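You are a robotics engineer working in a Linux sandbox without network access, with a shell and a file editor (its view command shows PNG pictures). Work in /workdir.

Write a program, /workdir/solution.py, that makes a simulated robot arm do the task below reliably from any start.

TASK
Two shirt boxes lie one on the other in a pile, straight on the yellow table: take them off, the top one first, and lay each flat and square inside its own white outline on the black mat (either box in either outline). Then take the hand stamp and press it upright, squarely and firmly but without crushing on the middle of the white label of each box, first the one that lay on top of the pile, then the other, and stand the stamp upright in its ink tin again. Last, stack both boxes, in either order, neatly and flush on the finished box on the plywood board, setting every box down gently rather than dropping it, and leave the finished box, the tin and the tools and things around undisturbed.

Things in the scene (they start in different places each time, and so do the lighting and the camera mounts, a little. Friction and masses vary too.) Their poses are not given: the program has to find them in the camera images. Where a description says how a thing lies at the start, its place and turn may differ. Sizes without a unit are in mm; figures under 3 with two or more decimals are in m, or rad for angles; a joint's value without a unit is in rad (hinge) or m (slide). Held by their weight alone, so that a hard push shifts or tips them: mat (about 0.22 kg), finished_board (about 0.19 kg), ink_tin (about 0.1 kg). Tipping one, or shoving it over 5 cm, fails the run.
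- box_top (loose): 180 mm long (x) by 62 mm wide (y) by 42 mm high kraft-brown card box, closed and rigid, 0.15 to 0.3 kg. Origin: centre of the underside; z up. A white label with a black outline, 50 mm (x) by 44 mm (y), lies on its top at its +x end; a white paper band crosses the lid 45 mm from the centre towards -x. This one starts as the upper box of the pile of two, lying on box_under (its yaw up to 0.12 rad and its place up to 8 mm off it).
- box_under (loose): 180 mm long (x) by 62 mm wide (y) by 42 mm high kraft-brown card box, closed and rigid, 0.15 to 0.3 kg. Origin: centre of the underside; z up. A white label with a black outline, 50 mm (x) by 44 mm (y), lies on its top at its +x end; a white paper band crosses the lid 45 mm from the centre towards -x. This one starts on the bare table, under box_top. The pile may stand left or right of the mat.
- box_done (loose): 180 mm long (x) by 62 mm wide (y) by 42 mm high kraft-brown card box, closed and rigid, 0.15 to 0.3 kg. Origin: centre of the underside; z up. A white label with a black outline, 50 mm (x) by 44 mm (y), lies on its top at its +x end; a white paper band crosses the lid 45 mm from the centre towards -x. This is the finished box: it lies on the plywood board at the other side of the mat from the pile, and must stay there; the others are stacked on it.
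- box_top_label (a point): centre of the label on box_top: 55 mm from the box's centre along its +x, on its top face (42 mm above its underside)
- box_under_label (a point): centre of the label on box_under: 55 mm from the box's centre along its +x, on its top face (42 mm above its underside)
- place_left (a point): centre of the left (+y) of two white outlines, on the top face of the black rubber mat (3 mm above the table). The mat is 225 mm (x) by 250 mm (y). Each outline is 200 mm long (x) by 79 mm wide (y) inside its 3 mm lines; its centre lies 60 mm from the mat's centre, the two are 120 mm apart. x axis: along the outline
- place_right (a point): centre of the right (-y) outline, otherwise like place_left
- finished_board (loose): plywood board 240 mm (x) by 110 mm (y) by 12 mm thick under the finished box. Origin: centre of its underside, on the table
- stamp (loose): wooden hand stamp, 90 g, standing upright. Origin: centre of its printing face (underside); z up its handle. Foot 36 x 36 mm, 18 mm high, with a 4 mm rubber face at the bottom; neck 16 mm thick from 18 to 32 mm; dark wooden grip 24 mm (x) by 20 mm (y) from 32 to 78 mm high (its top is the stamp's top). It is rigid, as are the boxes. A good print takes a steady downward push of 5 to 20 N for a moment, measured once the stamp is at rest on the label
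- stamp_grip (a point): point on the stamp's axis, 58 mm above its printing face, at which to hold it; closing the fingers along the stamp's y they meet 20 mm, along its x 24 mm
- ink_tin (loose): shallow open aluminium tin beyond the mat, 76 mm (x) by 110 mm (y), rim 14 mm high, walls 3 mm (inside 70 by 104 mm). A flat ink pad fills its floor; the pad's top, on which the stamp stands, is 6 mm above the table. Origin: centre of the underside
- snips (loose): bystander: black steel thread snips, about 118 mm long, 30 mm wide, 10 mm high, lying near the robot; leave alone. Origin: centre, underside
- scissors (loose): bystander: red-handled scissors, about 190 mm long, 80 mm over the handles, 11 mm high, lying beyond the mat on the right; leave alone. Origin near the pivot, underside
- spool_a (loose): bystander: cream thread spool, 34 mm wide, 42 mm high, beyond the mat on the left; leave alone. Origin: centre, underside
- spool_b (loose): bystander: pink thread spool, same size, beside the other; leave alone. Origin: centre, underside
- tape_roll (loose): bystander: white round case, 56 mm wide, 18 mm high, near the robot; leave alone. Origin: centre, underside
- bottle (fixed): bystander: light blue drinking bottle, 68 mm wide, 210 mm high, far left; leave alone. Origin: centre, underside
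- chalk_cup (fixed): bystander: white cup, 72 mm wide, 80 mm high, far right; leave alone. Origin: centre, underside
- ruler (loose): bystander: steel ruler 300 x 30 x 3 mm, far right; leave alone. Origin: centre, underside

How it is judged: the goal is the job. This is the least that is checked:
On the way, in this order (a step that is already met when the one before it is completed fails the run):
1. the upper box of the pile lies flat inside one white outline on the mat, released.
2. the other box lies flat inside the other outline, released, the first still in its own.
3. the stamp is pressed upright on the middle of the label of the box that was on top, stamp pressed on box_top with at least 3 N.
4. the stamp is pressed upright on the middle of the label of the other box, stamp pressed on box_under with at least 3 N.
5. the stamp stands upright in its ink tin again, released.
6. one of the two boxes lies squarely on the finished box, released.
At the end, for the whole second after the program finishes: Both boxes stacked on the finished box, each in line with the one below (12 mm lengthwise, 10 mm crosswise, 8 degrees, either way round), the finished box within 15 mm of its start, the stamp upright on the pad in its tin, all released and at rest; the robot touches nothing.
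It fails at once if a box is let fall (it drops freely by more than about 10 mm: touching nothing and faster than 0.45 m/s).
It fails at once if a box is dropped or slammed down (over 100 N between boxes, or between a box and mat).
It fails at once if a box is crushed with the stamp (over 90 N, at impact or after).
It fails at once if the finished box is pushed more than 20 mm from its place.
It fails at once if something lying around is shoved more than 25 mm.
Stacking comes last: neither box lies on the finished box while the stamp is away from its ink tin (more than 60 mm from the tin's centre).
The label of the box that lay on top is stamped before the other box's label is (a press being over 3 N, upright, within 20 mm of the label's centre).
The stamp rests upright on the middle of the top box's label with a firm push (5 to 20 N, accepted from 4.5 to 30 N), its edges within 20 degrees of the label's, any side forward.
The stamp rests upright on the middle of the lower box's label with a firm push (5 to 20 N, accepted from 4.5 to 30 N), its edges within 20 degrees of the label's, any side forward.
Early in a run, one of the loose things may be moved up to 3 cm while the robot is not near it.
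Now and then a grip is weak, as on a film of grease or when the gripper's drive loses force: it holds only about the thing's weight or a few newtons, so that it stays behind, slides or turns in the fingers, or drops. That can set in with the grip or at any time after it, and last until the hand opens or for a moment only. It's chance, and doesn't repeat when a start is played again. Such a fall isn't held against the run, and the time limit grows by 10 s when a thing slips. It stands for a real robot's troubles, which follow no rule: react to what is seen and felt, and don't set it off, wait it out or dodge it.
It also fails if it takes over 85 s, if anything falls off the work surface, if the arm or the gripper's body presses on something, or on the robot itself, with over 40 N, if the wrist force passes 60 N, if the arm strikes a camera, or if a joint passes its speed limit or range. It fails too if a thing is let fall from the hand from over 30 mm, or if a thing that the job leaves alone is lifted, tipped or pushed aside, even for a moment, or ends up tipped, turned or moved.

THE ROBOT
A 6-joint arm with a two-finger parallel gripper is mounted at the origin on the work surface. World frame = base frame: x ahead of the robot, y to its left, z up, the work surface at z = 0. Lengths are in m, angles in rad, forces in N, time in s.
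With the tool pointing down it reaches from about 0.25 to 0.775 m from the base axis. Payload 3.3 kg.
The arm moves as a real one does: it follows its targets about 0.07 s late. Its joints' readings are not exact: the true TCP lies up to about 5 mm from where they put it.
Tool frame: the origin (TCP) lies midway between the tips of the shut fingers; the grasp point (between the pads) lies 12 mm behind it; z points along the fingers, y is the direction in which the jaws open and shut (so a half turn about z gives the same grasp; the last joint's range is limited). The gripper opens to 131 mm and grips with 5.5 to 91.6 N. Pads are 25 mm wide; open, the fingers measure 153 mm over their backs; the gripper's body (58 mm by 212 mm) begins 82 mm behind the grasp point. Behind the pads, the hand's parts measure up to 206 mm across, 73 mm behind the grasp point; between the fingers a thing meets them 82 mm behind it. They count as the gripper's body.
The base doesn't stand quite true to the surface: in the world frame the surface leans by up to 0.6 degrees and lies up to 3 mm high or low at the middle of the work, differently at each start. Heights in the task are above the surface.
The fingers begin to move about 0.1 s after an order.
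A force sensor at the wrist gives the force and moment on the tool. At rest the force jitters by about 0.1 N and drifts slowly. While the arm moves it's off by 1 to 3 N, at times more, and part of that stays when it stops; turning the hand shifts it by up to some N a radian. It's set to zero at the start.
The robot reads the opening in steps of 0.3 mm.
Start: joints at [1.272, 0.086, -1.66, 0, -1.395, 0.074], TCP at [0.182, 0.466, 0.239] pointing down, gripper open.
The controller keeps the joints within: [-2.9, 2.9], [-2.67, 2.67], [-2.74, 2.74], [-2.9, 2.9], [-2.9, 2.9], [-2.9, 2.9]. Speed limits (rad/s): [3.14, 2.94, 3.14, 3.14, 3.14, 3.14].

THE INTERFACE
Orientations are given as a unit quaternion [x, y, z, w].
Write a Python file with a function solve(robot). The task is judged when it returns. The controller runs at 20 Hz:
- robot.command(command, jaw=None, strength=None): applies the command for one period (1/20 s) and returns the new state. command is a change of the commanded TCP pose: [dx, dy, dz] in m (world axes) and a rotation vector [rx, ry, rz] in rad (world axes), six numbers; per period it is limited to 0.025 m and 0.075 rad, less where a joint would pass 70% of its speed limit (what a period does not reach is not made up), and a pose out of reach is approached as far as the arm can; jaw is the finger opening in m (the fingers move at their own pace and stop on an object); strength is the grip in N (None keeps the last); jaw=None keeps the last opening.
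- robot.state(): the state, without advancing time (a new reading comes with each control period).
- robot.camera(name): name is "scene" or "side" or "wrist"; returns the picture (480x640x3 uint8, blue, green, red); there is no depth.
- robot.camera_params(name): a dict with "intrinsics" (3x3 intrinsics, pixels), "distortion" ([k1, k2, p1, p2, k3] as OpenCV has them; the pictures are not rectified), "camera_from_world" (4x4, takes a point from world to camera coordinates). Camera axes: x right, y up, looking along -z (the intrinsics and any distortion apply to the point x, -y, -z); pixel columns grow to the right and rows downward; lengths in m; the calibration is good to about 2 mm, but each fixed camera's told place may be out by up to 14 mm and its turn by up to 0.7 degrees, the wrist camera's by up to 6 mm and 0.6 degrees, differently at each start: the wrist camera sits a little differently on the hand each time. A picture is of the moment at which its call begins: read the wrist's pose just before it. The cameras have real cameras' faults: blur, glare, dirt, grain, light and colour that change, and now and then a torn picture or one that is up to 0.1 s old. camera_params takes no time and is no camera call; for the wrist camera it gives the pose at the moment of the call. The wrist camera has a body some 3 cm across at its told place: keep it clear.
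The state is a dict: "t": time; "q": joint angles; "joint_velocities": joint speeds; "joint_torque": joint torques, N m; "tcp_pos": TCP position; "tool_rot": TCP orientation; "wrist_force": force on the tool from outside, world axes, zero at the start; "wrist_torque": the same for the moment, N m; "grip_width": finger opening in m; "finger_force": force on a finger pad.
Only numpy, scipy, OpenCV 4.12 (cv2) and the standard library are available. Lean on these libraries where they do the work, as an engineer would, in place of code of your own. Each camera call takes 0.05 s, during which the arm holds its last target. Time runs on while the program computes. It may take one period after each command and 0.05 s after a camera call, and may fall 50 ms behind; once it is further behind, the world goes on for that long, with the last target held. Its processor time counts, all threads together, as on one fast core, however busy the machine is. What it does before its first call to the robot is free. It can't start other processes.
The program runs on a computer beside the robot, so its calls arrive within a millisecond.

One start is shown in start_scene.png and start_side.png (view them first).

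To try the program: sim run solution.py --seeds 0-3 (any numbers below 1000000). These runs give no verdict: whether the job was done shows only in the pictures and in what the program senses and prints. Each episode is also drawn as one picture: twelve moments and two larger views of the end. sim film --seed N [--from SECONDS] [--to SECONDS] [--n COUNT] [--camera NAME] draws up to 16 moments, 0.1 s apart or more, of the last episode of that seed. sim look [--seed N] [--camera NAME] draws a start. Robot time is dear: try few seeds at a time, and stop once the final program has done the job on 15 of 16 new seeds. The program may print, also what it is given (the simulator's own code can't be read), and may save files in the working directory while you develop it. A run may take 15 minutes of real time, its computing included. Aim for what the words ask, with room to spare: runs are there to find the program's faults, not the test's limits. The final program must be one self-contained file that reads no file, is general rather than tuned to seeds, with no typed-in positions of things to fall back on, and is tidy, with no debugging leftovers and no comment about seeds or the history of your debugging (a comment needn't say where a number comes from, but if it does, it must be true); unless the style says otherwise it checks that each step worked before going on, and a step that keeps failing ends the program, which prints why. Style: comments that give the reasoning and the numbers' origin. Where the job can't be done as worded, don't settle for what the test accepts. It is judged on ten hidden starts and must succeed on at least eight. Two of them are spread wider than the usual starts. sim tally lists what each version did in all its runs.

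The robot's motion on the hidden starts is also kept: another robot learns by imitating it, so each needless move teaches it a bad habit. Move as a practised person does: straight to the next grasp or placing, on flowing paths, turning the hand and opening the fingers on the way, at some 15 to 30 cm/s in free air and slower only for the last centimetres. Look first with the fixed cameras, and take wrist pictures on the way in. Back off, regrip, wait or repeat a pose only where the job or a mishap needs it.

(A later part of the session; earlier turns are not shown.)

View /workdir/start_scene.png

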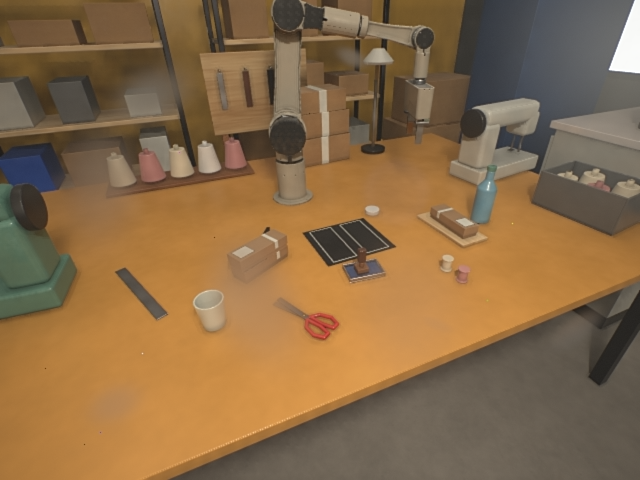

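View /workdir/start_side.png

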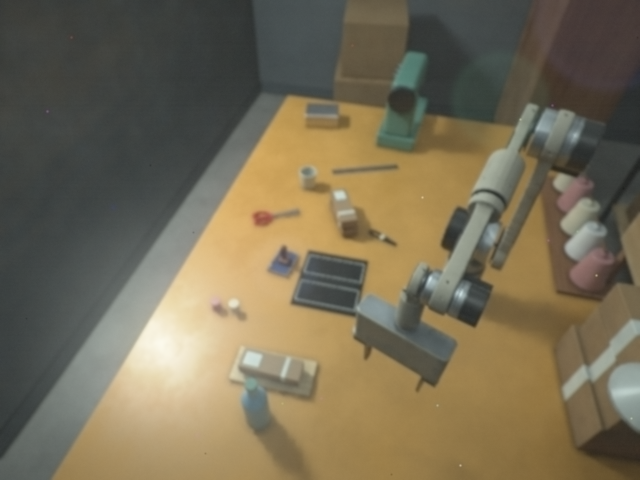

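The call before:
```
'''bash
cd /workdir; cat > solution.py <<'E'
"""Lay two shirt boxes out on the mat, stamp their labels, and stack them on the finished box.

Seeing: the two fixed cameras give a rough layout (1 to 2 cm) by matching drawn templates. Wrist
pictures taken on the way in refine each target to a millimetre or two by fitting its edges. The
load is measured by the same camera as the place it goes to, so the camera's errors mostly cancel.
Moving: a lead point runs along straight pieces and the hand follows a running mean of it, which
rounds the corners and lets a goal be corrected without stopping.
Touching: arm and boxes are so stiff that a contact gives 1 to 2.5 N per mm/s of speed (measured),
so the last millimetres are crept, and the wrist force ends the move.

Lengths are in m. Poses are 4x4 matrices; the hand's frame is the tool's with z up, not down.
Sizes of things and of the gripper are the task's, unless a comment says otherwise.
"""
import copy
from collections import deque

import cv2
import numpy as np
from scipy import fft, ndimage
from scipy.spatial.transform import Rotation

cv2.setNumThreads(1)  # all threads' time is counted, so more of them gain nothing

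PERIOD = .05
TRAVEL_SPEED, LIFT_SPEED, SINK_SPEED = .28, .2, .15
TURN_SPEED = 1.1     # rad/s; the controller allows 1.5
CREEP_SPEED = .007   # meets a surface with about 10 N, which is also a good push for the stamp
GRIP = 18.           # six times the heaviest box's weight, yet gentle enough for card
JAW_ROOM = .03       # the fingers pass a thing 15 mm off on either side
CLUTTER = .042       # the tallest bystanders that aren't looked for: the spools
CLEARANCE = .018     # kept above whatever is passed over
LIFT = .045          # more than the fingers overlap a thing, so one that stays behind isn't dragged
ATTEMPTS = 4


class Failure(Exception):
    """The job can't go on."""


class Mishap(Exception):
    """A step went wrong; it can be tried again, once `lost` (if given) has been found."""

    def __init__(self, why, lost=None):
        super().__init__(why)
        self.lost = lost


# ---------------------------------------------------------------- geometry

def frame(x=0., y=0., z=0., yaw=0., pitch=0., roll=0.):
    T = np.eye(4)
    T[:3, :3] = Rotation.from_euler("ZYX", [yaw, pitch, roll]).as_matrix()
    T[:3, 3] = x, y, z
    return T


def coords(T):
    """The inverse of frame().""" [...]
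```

```text
0 1.12 [436.  48.  -4.] [ 440. -396.   -8.] [590. 342. -18.] [617.  83.   0.] [ 459.  561.  641. -417.] [69. 78. 61. 48. 74. 75. 67. 71. 74.]
1 0.79 [486.  36.   4.] [ 364. -308.   80.] [590. 250. -28.] [667.  16.  10.] [ 430.  590.  670. -484.] [85. 80. 54. 52. 86. 77. 66. 78. 68.]
2 1.03 [ 510. -112.   -3.] [ 450. -382.   10.] [396. 238.   0.] [703. -42.   0.] [ 515.  545.  686. -473.] [83. 78. 45. 51. 75. 64. 65. 70. 75.]
3 0.85 [430.  -8.   0.] [ 530. -322.  154.] [460. 392. -18.] [630. -29.  10.] [ 462.  566.  689. -479.] [78. 77. 37. 52. 66. 69. 66. 71. 68.]
4 0.80 [469.   8.  -3.] [ 454. -262. -136.] [500. 444.  18.] [650.  35.   0.] [ 419.  636.  617. -476.] [75. 80. 57. 48. 81. 75. 68. 77. 55.]
5 0.73 [522.   8.  -3.] [ 390.  388. -144.] [ 420. -362.  -44.] [697.  57.   0.] [ 435.  550.  662. -508.] [76. 79. 85. 69. 44. 49. 60. 78. 74.]
6 0.83 [435. 104.  -3.] [ 440.  470. -162.] [ 590. -286.   18.] [631.  44.   0.] [ 472.  588.  630. -468.] [80. 82. 77. 68. 56. 46. 71. 78. 54.]
7 0.78 [414. -46.  -3.] [ 470. -372.  -54.] [536. 268.  26.] [596. -47. -10.] [ 412.  628.  697. -444.] [79. 81. 47. 50. 67. 80. 67. 76. 78.]
8 0.87 [504. -98.   3.] [374. 286. -36.] [ 464. -388.  -28.] [ 692. -140.  -10.] [ 502.  598.  617. -476.] [76. 83. 86. 63. 74. 52. 64. 78. 43.]
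9 1.17 [509.  24.   3.] [516. 360.  18.] [ 480. -240.   10.] [687. 112.  10.] [ 451.  569.  681. -447.] [84. 82. 84. 68. 41. 52. 65. 74. 73.]
10 1.02 [462.  -4.  -3.] [ 580. -242.  -26.] [540. 386.   0.] [637. -25.   0.] [ 512.  572.  633. -436.] [84. 81. 56. 53. 87. 70. 61. 73. 65.]
11 0.98 [520.  86.  -4.] [ 630.  330. -134.] [ 544. -394.  -28.] [715.  97.   0.] [ 406.  531.  497. -343.] [82. 78. 86. 70. 69. 52. 62. 75. 31.]
seed 2: ran (29.17 s, 0.47 s of it while the program computed)
  peaks (forces smoothed over 0.04 s; joint_speed as a share of its limit): {'wrist_N': 12.08, 'joint_speed': 0.44}
  printed:
    24.1 s: the stamp does not stand in its tin
    25.5 s: the stamp does not stand in its tin
    26.6 s: the stamp does not stand in its tin
    27.7 s: the stamp does not stand in its tin
    Stopped: 4 tries at one step failed; last, the stamp does not stand in its tin
    7.98 TOUCH top box on mat 14.49 rel [ 0.2  0.2 -1.3]
    8.23 LAID top box sup 1.00 [-0.4 -1.3 -0.9  0.6]
    13.73 TOUCH lower box on mat 6.85 rel [ 0.2  0.2 -2. ]
    13.98 LAID lower box sup 0.11 [ 0.2 -0.  -1.3  0.2]
    13.98 LAID top box sup 0.11 [-0.1 -1.2 -0.9  0.3]
    18.38 TOUCH stamp on top box 7.38 rel [0.2 0.2 0.8]
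    18.98 PRESSED top box 10.12
    20.53 TOUCH stamp on lower box 7.21 rel [0.2 0.1 0.5]
    21.13 PRESSED lower box 7.71
    23.18 TOUCH stamp on ink tin 4.44 rel [ 0.2  0.2 -0.3]
    25.24 FOUND stamp [689.7 -59.    7.3  85.8   0.    0. ]
    26.39 FOUND stamp [690.2 -59.5   8.   -4.1   0.    0. ]
    27.49 FOUND stamp [690.1 -59.4   8.2  85.6   0.    0. ]
seed 3: ran (43.42 s, 0.37 s of it while the program computed)
  peaks (forces smoothed over 0.04 s; joint_speed as a share of its limit): {'wrist_N': 19.74, 'joint_speed': 0.37}
  printed:
    19.4 s: the stamp gave way in the fingers on the top box
    30.0 s: the top box stayed behind
    7.92 TOUCH top box on mat 16.64 rel [ 0.1 -0.  -1.1]
    8.17 LAID top box sup 1.00 [  -0.4    0.1    2.1 -179.6]
    13.62 TOUCH lower box on mat 14.59 rel [ 0.2  0.3 -0.4]
    13.87 LAID lower box sup 0.76 [   0.9    0.3   -1.2 -179.5]
    13.87 LAID top box sup 0.76 [  -0.    -0.2    0.1 -179.8]
    19.27 TOUCH stamp on top box None rel [-0.2 -0.3 -7.5]
    22.32 TOUCH stamp on top box 9.06 rel [-0.3 -0.4 -0.1]
    22.92 PRESSED top box 15.12
    24.87 TOUCH stamp on lower box 14.85 rel [-0.6 -0.1  1.9]
    25.47 PRESSED lower box 17.15
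    27.12 TOUCH stamp on ink tin 26.70 rel [-2.2  0.   3.3]
    34.67 TOUCH top box on finished box 9.35 rel [ 0.2  0.2 -0.1] plane err -0.50
    34.92 LAID top box sup 0.64 [  -0.     0.4   -0.2 -180. ]
    41.27 TOUCH lower box on top box 5.47 rel [-0.1 -0.3 -0.7]
    41.52 LAID lower box sup 0.75 [-0.1 -0.5 -0.7 -0.1]
seed 4: ran (31.62 s, 0.68 s of it while the program computed)
  peaks (forces smoothed over 0.04 s; joint_speed as a share of its limit): {'wrist_N': 19.37, 'joint_speed': 0.56}
  printed:
    26.7 s: the top box stayed behind
    28.6 s: the fingers closed to 43 mm on the top box
    29.7 s: the top box is not to be seen the right way up
    30.0 s: the top box is not to be seen the right way up
    Stopped: 4 tries at one step failed; last, the top box is not to be seen the right way up
    7.68 TOUCH top box on mat 13.99 rel [ 0.1  0.4 -2.1]
    7.93 LAID top box sup 1.00 [  -1.5   -0.1    0.8 -179.4]
    13.28 TOUCH lower box on mat 12.44 rel [ 0.1  0.2 -1.2]
    13.53 LAID lower box sup 0.00 [   0.6    0.4   -0.9 -179.6]
    13.53 LAID top box sup 0.00 [  -1.    -0.1    0.5 -179.4]
    18.38 TOUCH stamp on top box 3.86 rel [-0.2 -0.1 -4.8]
    18.98 PRESSED top box 10.16
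    20.83 TOUCH stamp on lower box 4.07 rel [-0.2 -0.3 -1.8]
    21.43 PRESSED lower box 8.73
    23.88 TOUCH stamp on ink tin 5.53 rel [ 0.3  0.1 -1.2]
seed 5: ran (28.36 s, 0.71 s of it while the program computed)
  peaks (forces smoothed over 0.04 s; joint_speed as a share of its limit): {'wrist_N': 10.8, 'joint_speed': 0.36}
  printed:
    8.7 s: the lower box is not where it was last seen
    25.5 s: the stamp does not stand in its tin
    26.5 s: the stamp is not to be seen the right way up
    26.7 s: the stamp is not to be seen the right way up
    26.9 s: the stamp is not to be seen the right way up
    Stopped: 4 tries at one step failed; last, the stamp is not to be seen the right way up
    5.68 TOUCH top box on mat 3.36 rel [0.3 0.1 0. ]
    5.93 LAID top box sup 1.00 [ -0.9   1.4  -1.7 180. ]
    9.88 FOUND lower box [ 388.4  390.4    4.9 -144.     0.     0. ]
    14.72 TOUCH lower box on mat 3.42 rel [ 0.3  0.2 -2.9]
    14.97 LAID lower box sup 0.75 [   0.2   -0.1   -3.7 -180. ]
    14.97 LAID top box sup 0.75 [ -1.    1.4  -1.7 179.9]
    19.62 TOUCH stamp on top box 7.09 rel [-0.3 -0.1 -1.9]
    20.23 PRESSED top box 7.84
    21.62 TOUCH stamp on lower box 11.03 rel [-0.7 -0.5  1.6]
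    22.23 PRESSED lower box 11.31
    24.57 TOUCH stamp on ink tin 4.06 rel [ 0.3 -0.1 -0.4]
seed 2 drawn, picture: /workdir/pics/film_28_2.png
seed 3 drawn, picture: /workdir/pics/film_28_3.png
seed 4 drawn, picture: /workdir/pics/film_28_4.png
seed 5 drawn, picture: /workdir/pics/film_28_5.png
4 run

real	3m2.224s
user	0m0.139s
sys	0m0.053s
```

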